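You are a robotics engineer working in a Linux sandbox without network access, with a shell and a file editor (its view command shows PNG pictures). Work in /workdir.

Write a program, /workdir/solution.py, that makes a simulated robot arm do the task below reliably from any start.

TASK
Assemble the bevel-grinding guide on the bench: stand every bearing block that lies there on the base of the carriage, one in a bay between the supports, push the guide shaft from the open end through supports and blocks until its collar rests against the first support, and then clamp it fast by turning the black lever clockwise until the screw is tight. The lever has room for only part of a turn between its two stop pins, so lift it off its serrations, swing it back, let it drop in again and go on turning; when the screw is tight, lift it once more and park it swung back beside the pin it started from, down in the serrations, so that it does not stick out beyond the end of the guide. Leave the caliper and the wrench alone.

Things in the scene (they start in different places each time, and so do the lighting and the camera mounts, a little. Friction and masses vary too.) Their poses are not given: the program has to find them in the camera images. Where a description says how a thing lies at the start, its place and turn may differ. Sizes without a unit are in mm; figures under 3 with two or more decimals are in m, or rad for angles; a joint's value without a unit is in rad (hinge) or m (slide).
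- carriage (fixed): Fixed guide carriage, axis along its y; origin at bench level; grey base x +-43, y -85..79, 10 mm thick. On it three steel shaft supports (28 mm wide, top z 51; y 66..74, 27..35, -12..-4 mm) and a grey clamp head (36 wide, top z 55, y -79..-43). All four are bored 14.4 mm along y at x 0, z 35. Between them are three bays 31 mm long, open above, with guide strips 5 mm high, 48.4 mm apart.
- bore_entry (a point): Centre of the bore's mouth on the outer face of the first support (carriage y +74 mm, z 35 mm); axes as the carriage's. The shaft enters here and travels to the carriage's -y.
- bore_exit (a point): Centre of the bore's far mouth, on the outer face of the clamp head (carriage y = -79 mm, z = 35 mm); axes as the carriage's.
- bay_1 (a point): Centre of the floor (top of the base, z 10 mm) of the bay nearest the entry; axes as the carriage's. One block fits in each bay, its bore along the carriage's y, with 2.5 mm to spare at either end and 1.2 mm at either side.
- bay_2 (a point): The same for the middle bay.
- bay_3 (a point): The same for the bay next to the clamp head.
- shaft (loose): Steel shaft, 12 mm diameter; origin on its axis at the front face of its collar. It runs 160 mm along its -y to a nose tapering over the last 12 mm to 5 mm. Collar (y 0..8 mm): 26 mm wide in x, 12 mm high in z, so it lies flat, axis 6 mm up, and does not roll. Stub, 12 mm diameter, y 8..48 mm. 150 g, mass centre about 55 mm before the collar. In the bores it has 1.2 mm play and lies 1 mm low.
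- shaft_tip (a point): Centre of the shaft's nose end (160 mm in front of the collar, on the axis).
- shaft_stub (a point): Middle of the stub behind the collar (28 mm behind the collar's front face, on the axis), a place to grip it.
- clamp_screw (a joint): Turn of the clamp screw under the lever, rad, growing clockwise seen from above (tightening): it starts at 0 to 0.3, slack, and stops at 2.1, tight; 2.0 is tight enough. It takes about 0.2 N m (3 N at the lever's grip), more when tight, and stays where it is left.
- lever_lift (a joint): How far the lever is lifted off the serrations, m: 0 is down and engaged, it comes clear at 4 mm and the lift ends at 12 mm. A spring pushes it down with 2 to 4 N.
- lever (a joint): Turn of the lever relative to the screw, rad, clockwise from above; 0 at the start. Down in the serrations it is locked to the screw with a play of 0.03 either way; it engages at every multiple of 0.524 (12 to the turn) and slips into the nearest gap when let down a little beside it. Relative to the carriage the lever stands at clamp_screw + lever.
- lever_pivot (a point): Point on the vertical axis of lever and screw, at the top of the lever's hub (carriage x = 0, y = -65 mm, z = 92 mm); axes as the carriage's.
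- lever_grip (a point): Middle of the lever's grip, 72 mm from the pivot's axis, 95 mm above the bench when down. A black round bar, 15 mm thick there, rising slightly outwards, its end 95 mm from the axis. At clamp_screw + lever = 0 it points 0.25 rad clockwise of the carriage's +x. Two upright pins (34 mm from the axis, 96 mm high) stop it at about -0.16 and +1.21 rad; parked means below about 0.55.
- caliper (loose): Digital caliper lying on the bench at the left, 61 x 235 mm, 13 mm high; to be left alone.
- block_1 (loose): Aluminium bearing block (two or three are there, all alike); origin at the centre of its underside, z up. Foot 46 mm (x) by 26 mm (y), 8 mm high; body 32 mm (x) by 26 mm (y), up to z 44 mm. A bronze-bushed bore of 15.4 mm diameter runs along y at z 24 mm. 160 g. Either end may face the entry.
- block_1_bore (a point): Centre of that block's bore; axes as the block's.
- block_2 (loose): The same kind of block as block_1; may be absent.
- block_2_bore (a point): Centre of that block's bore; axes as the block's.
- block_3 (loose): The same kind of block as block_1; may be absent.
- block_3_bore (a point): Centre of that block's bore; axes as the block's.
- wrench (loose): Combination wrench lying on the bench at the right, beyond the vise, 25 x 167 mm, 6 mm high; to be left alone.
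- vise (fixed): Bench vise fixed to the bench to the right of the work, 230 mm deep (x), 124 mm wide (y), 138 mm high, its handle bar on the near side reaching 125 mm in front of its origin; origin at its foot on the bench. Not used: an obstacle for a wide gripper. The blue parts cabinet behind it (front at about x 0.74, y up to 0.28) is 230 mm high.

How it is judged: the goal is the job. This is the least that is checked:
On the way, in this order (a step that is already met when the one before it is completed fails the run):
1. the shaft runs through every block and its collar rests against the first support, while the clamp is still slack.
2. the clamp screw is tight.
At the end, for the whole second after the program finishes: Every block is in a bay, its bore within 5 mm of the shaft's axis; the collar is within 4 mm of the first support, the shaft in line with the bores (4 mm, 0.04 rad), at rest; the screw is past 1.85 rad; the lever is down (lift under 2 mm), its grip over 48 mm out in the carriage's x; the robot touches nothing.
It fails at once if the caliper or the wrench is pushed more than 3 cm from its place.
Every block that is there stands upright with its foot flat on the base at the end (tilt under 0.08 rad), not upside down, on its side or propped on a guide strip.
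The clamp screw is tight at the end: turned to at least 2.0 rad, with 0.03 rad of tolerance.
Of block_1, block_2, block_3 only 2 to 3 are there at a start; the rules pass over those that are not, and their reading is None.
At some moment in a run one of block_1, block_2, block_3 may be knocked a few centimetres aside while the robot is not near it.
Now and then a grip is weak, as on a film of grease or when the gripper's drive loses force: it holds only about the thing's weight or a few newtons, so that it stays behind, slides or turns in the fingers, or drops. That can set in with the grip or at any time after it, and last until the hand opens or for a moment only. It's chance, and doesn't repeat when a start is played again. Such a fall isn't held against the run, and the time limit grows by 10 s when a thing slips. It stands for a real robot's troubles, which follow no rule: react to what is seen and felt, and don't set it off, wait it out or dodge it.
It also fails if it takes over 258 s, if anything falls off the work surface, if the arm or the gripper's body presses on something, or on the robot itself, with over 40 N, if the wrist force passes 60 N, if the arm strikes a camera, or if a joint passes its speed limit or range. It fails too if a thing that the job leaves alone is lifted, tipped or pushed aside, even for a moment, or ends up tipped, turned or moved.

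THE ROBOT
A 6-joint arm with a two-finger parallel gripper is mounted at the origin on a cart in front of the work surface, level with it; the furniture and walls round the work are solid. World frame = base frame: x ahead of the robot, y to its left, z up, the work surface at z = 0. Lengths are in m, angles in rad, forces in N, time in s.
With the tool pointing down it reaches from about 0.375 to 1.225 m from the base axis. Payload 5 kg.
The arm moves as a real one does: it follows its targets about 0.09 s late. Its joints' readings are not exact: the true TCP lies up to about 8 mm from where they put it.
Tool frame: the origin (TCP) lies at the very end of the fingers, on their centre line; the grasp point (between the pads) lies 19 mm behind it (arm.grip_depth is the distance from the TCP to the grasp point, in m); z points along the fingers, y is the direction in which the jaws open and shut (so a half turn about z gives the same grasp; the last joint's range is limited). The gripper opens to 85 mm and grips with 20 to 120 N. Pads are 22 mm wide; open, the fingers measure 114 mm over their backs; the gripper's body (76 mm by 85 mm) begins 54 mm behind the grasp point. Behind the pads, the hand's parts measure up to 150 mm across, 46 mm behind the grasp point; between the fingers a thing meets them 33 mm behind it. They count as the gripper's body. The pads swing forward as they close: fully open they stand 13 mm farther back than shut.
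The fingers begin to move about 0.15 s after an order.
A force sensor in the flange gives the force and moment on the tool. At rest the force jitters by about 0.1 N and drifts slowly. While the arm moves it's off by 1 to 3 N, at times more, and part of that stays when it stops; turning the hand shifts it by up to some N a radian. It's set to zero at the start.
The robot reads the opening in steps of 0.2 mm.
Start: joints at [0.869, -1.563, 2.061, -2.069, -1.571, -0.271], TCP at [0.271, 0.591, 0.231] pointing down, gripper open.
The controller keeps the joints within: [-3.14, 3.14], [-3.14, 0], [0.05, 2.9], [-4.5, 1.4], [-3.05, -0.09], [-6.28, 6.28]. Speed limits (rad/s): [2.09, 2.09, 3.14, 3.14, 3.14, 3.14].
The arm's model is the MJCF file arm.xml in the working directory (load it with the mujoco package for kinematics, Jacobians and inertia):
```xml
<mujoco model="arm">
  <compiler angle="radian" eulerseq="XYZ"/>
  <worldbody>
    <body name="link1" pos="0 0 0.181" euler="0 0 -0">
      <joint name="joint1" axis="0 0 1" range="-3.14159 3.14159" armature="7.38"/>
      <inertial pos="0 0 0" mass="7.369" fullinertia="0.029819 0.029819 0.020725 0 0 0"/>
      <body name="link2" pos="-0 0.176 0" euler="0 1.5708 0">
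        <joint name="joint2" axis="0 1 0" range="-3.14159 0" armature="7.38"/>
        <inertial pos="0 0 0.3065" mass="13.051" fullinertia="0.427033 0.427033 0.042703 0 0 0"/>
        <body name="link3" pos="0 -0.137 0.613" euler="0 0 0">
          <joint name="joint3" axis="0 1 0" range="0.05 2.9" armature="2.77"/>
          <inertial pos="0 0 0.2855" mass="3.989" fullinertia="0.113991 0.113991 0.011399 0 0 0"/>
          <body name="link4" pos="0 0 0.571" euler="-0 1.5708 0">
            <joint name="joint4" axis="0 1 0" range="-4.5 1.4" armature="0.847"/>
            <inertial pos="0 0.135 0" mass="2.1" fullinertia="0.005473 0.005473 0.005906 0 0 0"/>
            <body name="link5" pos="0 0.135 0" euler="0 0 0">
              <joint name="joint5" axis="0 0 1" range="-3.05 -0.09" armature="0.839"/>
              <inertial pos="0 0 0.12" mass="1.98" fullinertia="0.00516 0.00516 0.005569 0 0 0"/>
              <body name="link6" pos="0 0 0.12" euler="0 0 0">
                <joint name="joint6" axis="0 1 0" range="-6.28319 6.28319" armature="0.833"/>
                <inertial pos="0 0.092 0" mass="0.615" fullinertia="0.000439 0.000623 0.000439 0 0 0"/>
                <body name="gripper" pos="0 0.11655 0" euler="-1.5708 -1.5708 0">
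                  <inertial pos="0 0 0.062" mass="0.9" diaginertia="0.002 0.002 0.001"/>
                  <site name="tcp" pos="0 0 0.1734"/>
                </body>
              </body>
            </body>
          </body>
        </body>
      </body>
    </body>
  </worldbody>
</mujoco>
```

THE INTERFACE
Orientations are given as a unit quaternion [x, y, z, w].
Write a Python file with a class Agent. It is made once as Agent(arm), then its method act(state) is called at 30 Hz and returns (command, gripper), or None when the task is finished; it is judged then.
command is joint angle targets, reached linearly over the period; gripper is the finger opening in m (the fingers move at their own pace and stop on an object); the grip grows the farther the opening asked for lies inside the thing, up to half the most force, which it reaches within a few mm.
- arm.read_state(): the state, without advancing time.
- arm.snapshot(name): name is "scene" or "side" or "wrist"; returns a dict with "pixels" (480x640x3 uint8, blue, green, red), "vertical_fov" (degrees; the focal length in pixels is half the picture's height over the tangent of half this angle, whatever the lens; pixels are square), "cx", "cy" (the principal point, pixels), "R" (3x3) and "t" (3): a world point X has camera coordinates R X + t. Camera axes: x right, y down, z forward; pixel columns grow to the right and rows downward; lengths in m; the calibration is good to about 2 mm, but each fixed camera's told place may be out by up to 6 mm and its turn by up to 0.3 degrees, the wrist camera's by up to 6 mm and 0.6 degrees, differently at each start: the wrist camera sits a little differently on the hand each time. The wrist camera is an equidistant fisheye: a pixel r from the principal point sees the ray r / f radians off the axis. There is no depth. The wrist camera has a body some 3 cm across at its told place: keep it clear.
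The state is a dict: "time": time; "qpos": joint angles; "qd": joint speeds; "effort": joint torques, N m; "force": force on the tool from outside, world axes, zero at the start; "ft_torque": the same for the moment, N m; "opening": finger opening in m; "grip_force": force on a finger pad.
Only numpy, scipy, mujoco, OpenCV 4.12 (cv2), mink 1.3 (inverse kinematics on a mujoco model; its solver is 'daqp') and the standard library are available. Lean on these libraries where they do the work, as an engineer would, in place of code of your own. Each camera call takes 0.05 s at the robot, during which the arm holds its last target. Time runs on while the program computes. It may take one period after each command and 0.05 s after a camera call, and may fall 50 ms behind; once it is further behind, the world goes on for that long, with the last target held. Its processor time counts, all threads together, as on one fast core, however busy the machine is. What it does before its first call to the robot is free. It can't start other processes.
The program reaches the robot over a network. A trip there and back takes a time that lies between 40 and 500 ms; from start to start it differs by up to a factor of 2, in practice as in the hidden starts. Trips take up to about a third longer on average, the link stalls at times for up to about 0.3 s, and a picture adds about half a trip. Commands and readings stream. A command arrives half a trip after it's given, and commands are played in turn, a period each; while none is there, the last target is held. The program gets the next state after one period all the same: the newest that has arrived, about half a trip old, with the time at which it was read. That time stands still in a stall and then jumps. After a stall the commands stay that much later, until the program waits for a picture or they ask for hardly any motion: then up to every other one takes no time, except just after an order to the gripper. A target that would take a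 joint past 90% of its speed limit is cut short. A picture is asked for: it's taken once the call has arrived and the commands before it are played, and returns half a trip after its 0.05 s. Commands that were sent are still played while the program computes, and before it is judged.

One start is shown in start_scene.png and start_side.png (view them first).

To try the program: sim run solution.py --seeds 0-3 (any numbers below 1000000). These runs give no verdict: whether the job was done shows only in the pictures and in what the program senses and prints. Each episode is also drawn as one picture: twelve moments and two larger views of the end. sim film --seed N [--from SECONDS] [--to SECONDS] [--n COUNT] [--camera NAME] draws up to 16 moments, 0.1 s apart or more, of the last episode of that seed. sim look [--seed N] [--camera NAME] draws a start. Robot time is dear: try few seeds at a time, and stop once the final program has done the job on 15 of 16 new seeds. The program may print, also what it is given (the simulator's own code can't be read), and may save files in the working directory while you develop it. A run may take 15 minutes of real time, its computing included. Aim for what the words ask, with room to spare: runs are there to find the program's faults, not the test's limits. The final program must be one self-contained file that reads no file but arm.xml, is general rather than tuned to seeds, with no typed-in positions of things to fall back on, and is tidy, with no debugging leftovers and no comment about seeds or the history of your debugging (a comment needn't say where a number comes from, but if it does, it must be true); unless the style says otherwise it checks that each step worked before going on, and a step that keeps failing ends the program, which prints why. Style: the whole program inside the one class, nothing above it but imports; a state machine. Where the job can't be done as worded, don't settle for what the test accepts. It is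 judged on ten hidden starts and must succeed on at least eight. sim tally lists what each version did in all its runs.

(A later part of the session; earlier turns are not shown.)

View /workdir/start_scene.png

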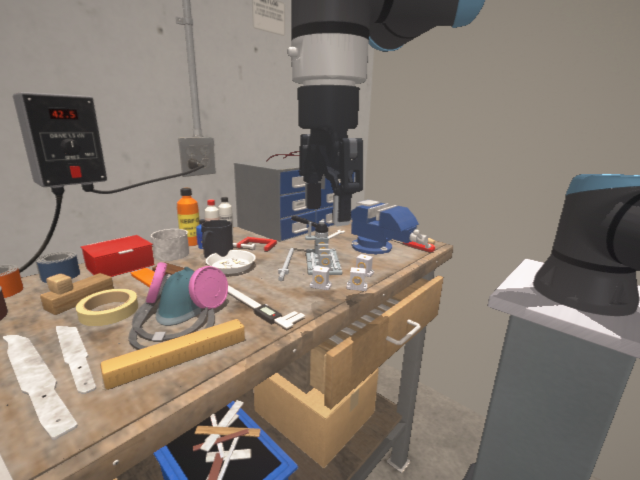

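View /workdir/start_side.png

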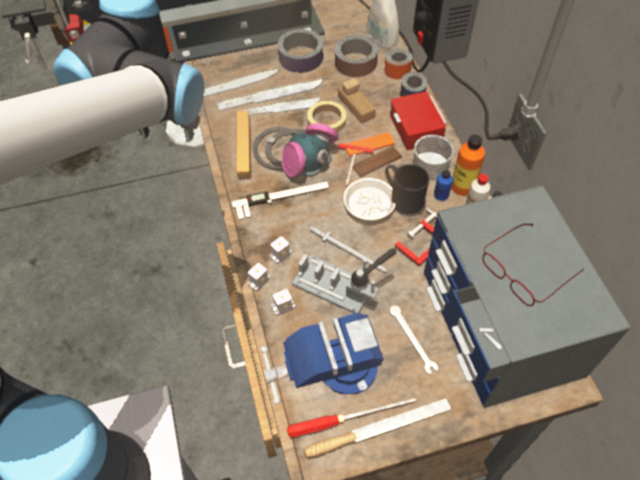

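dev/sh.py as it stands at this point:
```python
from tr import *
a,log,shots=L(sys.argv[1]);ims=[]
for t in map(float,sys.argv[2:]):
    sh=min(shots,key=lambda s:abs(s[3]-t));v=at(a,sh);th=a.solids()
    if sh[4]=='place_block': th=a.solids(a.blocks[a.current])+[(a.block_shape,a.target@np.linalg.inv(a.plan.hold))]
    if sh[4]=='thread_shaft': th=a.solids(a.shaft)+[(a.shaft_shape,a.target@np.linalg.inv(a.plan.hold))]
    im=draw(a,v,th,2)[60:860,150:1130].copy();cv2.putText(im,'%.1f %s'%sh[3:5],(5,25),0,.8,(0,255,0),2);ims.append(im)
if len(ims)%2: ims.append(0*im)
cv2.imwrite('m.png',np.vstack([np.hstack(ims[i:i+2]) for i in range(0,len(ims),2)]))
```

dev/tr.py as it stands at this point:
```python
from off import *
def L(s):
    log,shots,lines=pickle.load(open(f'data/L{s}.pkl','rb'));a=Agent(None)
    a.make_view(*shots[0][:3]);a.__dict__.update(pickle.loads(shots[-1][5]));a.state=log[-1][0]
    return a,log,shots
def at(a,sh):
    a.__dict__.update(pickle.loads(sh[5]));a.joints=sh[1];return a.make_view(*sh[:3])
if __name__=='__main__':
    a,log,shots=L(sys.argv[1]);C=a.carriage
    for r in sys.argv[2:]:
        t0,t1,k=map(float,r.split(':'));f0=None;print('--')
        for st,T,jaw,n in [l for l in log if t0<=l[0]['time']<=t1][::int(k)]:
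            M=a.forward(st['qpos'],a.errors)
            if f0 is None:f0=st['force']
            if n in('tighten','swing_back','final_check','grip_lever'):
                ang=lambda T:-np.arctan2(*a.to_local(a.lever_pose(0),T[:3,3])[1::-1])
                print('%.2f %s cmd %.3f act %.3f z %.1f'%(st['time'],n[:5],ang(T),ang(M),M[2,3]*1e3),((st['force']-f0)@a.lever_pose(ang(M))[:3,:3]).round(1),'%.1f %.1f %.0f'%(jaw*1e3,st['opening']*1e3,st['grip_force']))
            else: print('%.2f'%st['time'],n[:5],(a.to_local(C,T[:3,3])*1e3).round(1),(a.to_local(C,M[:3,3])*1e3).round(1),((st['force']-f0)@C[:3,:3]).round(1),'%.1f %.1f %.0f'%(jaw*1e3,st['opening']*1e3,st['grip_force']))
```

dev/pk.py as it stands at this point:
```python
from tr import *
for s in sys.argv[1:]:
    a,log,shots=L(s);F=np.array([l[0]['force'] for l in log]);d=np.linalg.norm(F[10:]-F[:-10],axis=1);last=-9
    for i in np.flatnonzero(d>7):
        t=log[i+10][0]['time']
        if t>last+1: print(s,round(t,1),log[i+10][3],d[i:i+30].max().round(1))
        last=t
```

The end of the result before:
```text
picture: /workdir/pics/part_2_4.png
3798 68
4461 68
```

```bash
cd /workdir; python3 dev/sh.py 3 40.1 42; cp m.png m2.png; python3 dev/sh.py 4 86 100; python3 -c "
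import cv2,numpy as np
cv2.imwrite('m.png',np.vstack([cv2.imread('m2.png'),cv2.imread('m.png')]))"; python3 dev/tr.py 4 83:85.5:5; python3 dev/pk.py 3 2
```

View /workdir/m.png

```text
--
83.02 threa [ 30.5 186.6  30.7] [ 33.9 177.2  30.6] [0. 0. 0.] 7.0 9.1 59
83.19 threa [ 30.  186.8  30.7] [ 30.8 185.5  30.6] [-0.9 -1.2  0.6] 7.0 9.1 59
83.36 threa [ 17.4 186.8  30.7] [ 29.4 186.7  30.6] [ 0.7 -2.3  0.2] 7.0 9.1 59
83.52 threa [  1.9 186.8  30.7] [ 18.1 186.8  30.6] [-0.3 -2.3  1.9] 7.0 9.1 59
83.69 threa [  0.9 186.8  30.7] [  2.6 186.9  30.6] [-2.2 -1.9  2.3] 7.0 15.1 0
83.85 threa [ 13.4 186.8  30.7] [  1.1 187.   30.7] [-1.6 -1.8  1.5] 7.0 12.6 0
84.03 threa [ 13.4 186.8  30.7] [ 11.6 186.8  30.8] [ 0.2 -0.7  2.9] 7.0 7.0 0
84.19 threa [ 13.3 186.8  30.7] [ 13.4 186.8  30.7] [-0.5 -1.6  2.4] 24.0 7.0 0
84.36 threa [ 13.3 186.8  30.7] [ 13.3 186.8  30.7] [-0.4 -2.4  2.8] 24.0 7.0 0
84.52 threa [ 13.3 186.8  30.8] [ 13.3 186.8  30.7] [-0.5 -2.   2.3] 24.0 24.0 0
84.69 threa [ 13.3 186.8  37.1] [ 13.3 186.8  30.9] [-0.7 -1.9  2.2] 24.0 24.0 0
84.86 threa [ 13.3 186.8  62.9] [ 13.1 186.8  37.7] [ 0.1 -1.2  1.3] 24.0 24.0 0
85.02 threa [ 13.3 186.8 102.6] [ 13.1 186.8  61.4] [-0.7 -1.7  2.3] 24.0 24.0 0
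85.18 threa [ 13.3 186.8 135.9] [ 13.4 186.8 100.2] [-1.  -2.5  2. ] 24.0 24.0 0
85.36 threa [ 13.3 186.8 149.2] [ 13.7 186.7 135.1] [-0.7 -0.9  4.1] 24.0 24.0 0
3 19.0 place_block 25.6
3 94.8 find_block 7.1
2 16.2 place_block 7.4
2 28.5 place_block 7.8
2 32.7 place_block 16.2
2 40.4 place_block 8.1
2 45.3 place_block 7.3
2 59.6 place_block 12.5
2 86.9 thread_shaft 8.0
2 105.5 push_shaft 8.7
2 143.3 tighten 8.3
2 152.3 tighten 7.6
```

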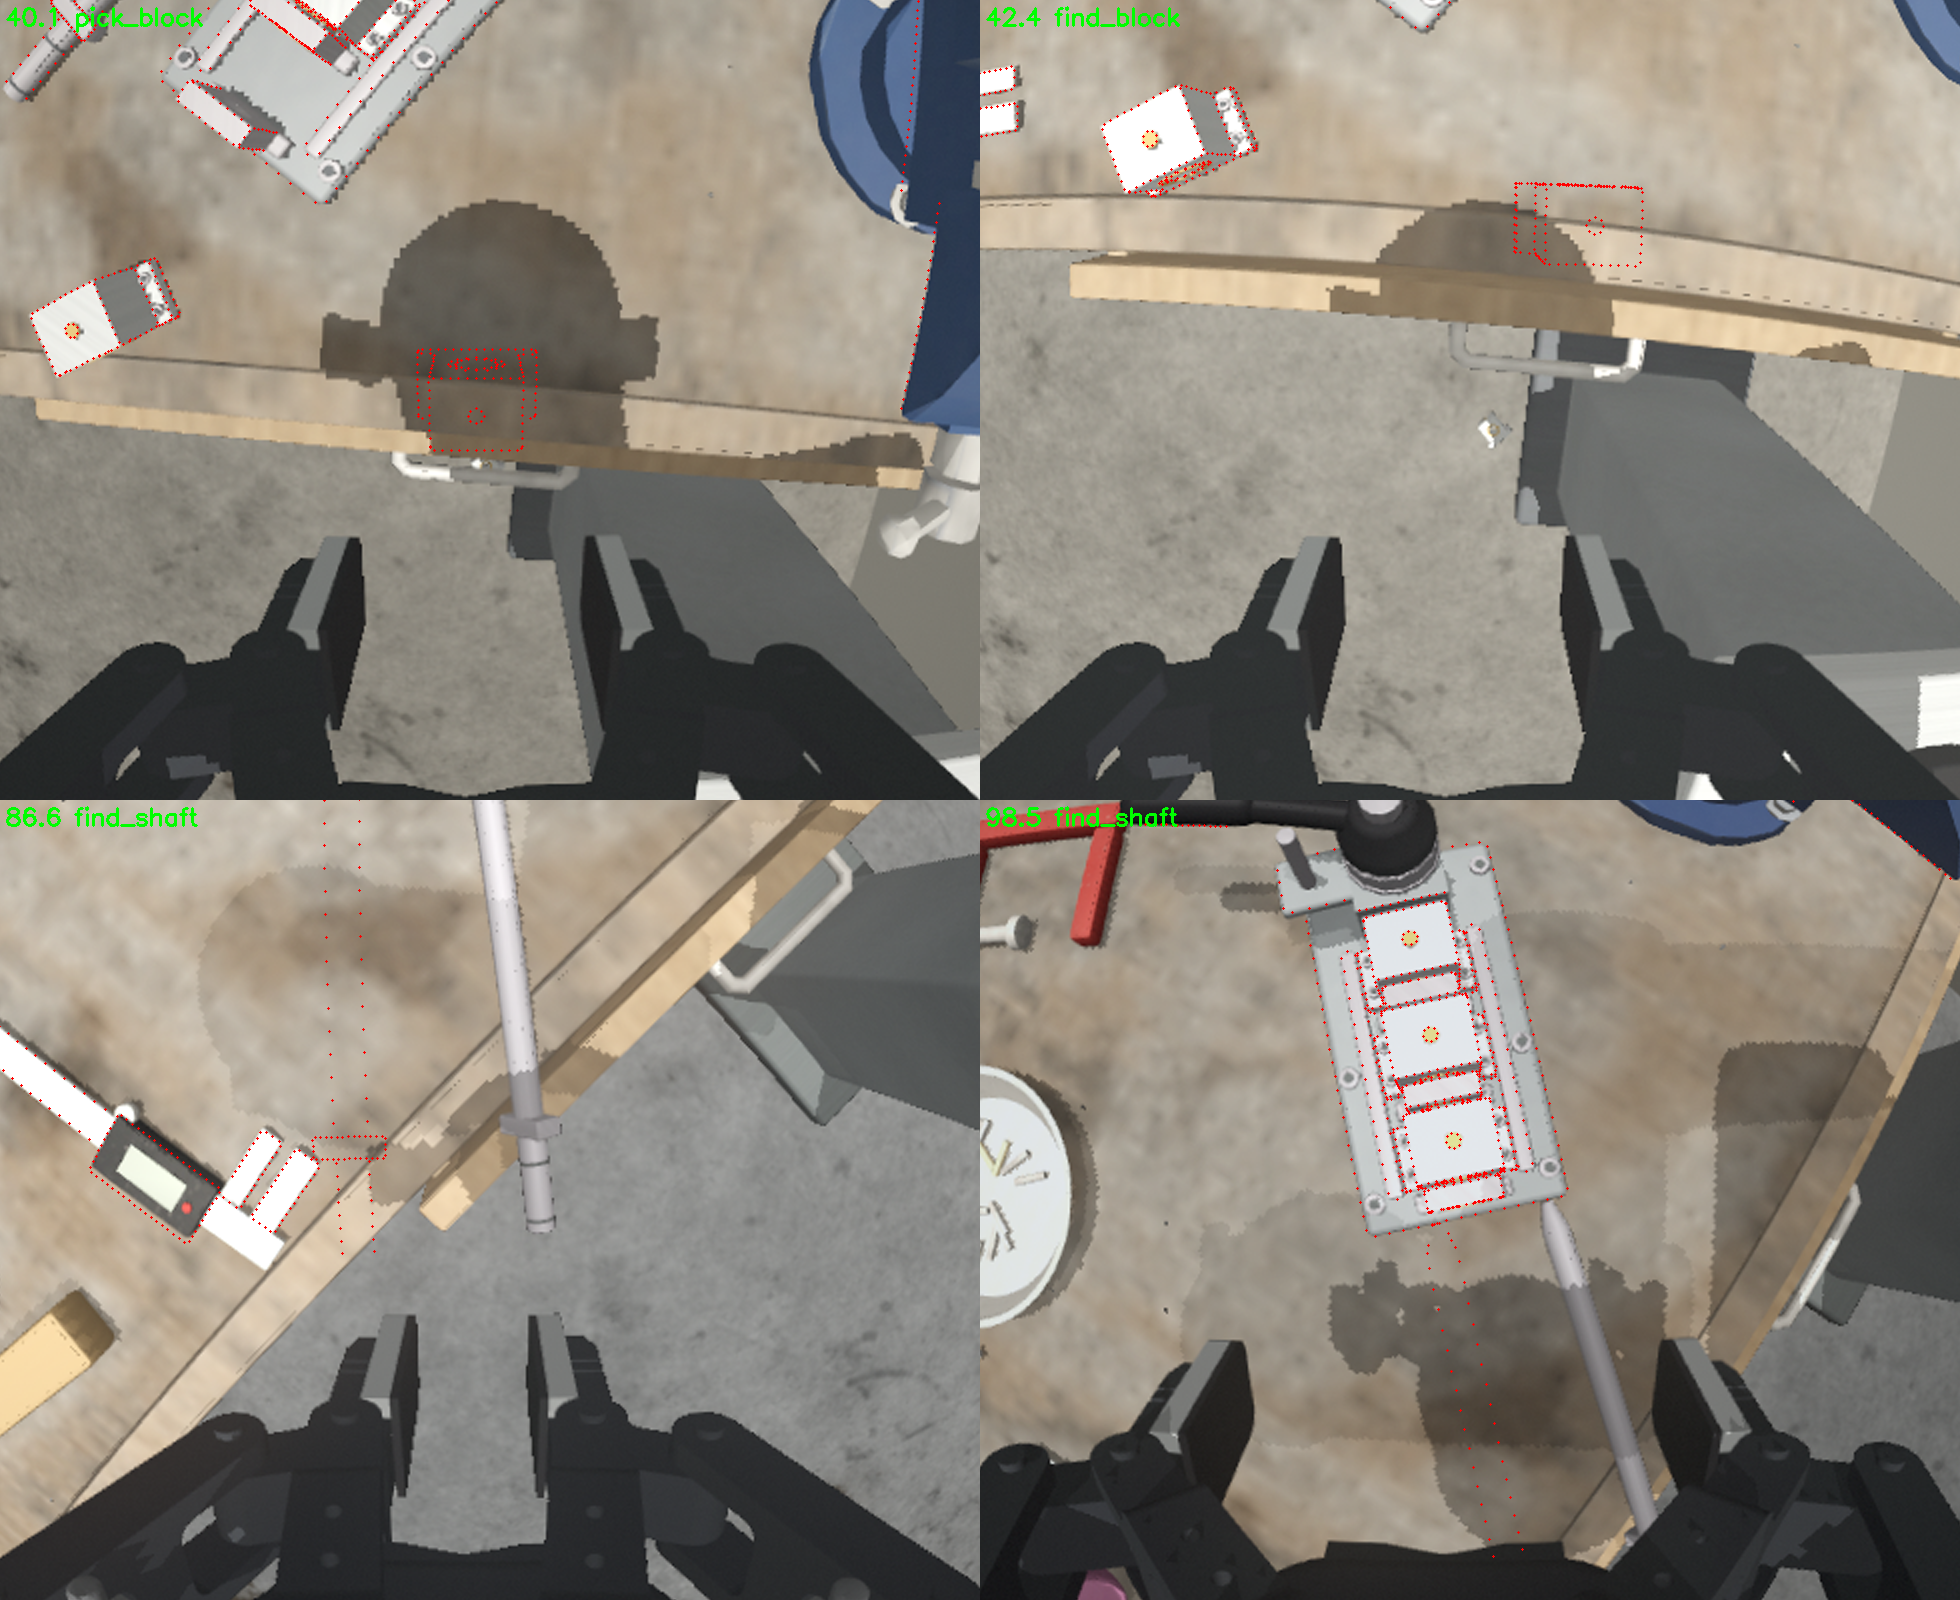

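```bash
cd /workdir; cat > dev/t9.py <<'E'
from tr import *
a,log,shots=L(3);at(a,shots[6]);B=[b for b in a.blocks if b[0,3]<.37][0]
for sh in shots[6:16]:
    v=at(a,sh);T,s=a.fit(a.block_shape,B,[v],a.PLANAR);print(round(sh[3],1),sh[4],round(s,2),a.project(v.camera,B[:3,3]).round())
print('least hand clearance to that block',min((a.clearance(a.to_world(a.forward(st['qpos'],a.errors),a.hand_points(round(st['opening'],3))),[(a.block_shape,B)]),st['time']) for st,*_ in log[:1200:2]))
a,log,shots=L(4);S=[s for s in shots if s[4]=='find_shaft']
for ss in (S[:2],S[2:8]):
    V=[at(a,s) for s in ss];F=a.fit
    def fit(sh,g,v,free,*k):
        r=F(sh,g,v,free,*k)
        if sh is a.shaft_shape and r[1]>.3: print('   ',ps(g),ps(r[0]),round(r[1],2),round(F(a.collar_shape,r[0],v,(),k[0],(2,))[1],2))
        return r
    a.fit=fit;t=time.time();r=a.locate_shaft(V);del a.fit;print(r is not None and ps(r),time.time()-t)
E
OMP_NUM_THREADS=1 python3 dev/t9.py;  sim film --seed 3 --from 14 --to 25 --n 12 --camera wrist
```

View /workdir/pics/part_3_3.png

```text
13.6 pick_block 0.61 [260. 302.]
18.4 place_block 0.0 [401. 386.]
19.6 place_block 0.58 [502. 377.]
22.3 find_block 0.67 [415. 276.]
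23.5 find_block 0.68 [512. 242.]
24.6 find_block 0.65 [463. 185.]
26.6 pick_block 0.63 [454. 310.]
31.1 place_block 0.64 [484. 350.]
38.5 check_block 0.18 [457. 309.]
40.1 pick_block 0.08 [313. 220.]
least hand clearance to that block (0.02, 0.0)
    [454.2 559.6   6. ][96.06  0.    0.  ] [456.  560.5   5.2][96.44 -2.37  0.13] 0.74 0.0
    [452.2 557.6  12. ][96.06  0.    2.29] [456.5 561.3   3.6][93.68 -8.61 -7.23] 0.32 0.0
    [454.2 559.6   9. ][92.63  0.   -3.44] [457.1 561.5   3.4][92.81 -2.44 -7.37] 0.33 0.0
    [412.2 553.6   6. ][96.06  0.    0.  ] [410.6 554.2   6.8][94.04 -3.48 -5.47] 0.44 0.3
    [452.2 555.6  18. ][94.34  0.    0.  ] [456.6 561.3   3.7][93.24 -5.33 -7.31] 0.31 0.0
    [412.2 553.6   9. ][94.34  0.   -3.44] [410.6 553.9   7.5][93.99 -2.12 -5.22] 0.39 0.47
    [412.2 553.6  12. ][96.06  0.    2.29] [410.5 554.1   7.1][94.04 -3.18 -5.38] 0.43 0.32
    [412.2 549.6  18. ][96.06  0.    0.  ] [410.5 553.9   7.5][93.67  1.59 -5.14] 0.41 0.44
False 1.5191407203674316
    [330.2 433.6   6. ][51.37  0.    0.  ] [331.7 431.9   4.5][51.07 15.09 -1.72] 0.55 0.3
    [412.2 553.6   6. ][96.06  0.    0.  ] [414.4 554.5   6.5][94.52 -2.26 -1.87] 0.47 0.51
    [332.2 431.6   9. ][51.37  0.   -3.44] [331.7 431.9   4.5][51.06 14.92 -1.66] 0.55 0.3
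    [332.2 431.6  12. ][51.37  0.    2.29] [331.7 431.9   4.5][51.08 15.23 -1.71] 0.55 0.3
    [454.2 557.6  12. ][96.06  0.    2.29] [456.1 561.3   4.1][ 94.19 -11.18  -2.53] 0.47 0.0
    [414.2 553.6   9. ][94.34  0.   -3.44] [414.4 554.4   6.7][94.57 -1.46 -1.59] 0.51 0.39
    [416.2 547.6  18. ][96.06  0.    0.  ] [410.2 554.2   6.2][94.37  1.94 -1.76] 0.51 0.28
[414.4 554.5   6.5][94.52 -2.26 -1.87] 4.188953638076782
picture: /workdir/pics/part_3_3.png
```

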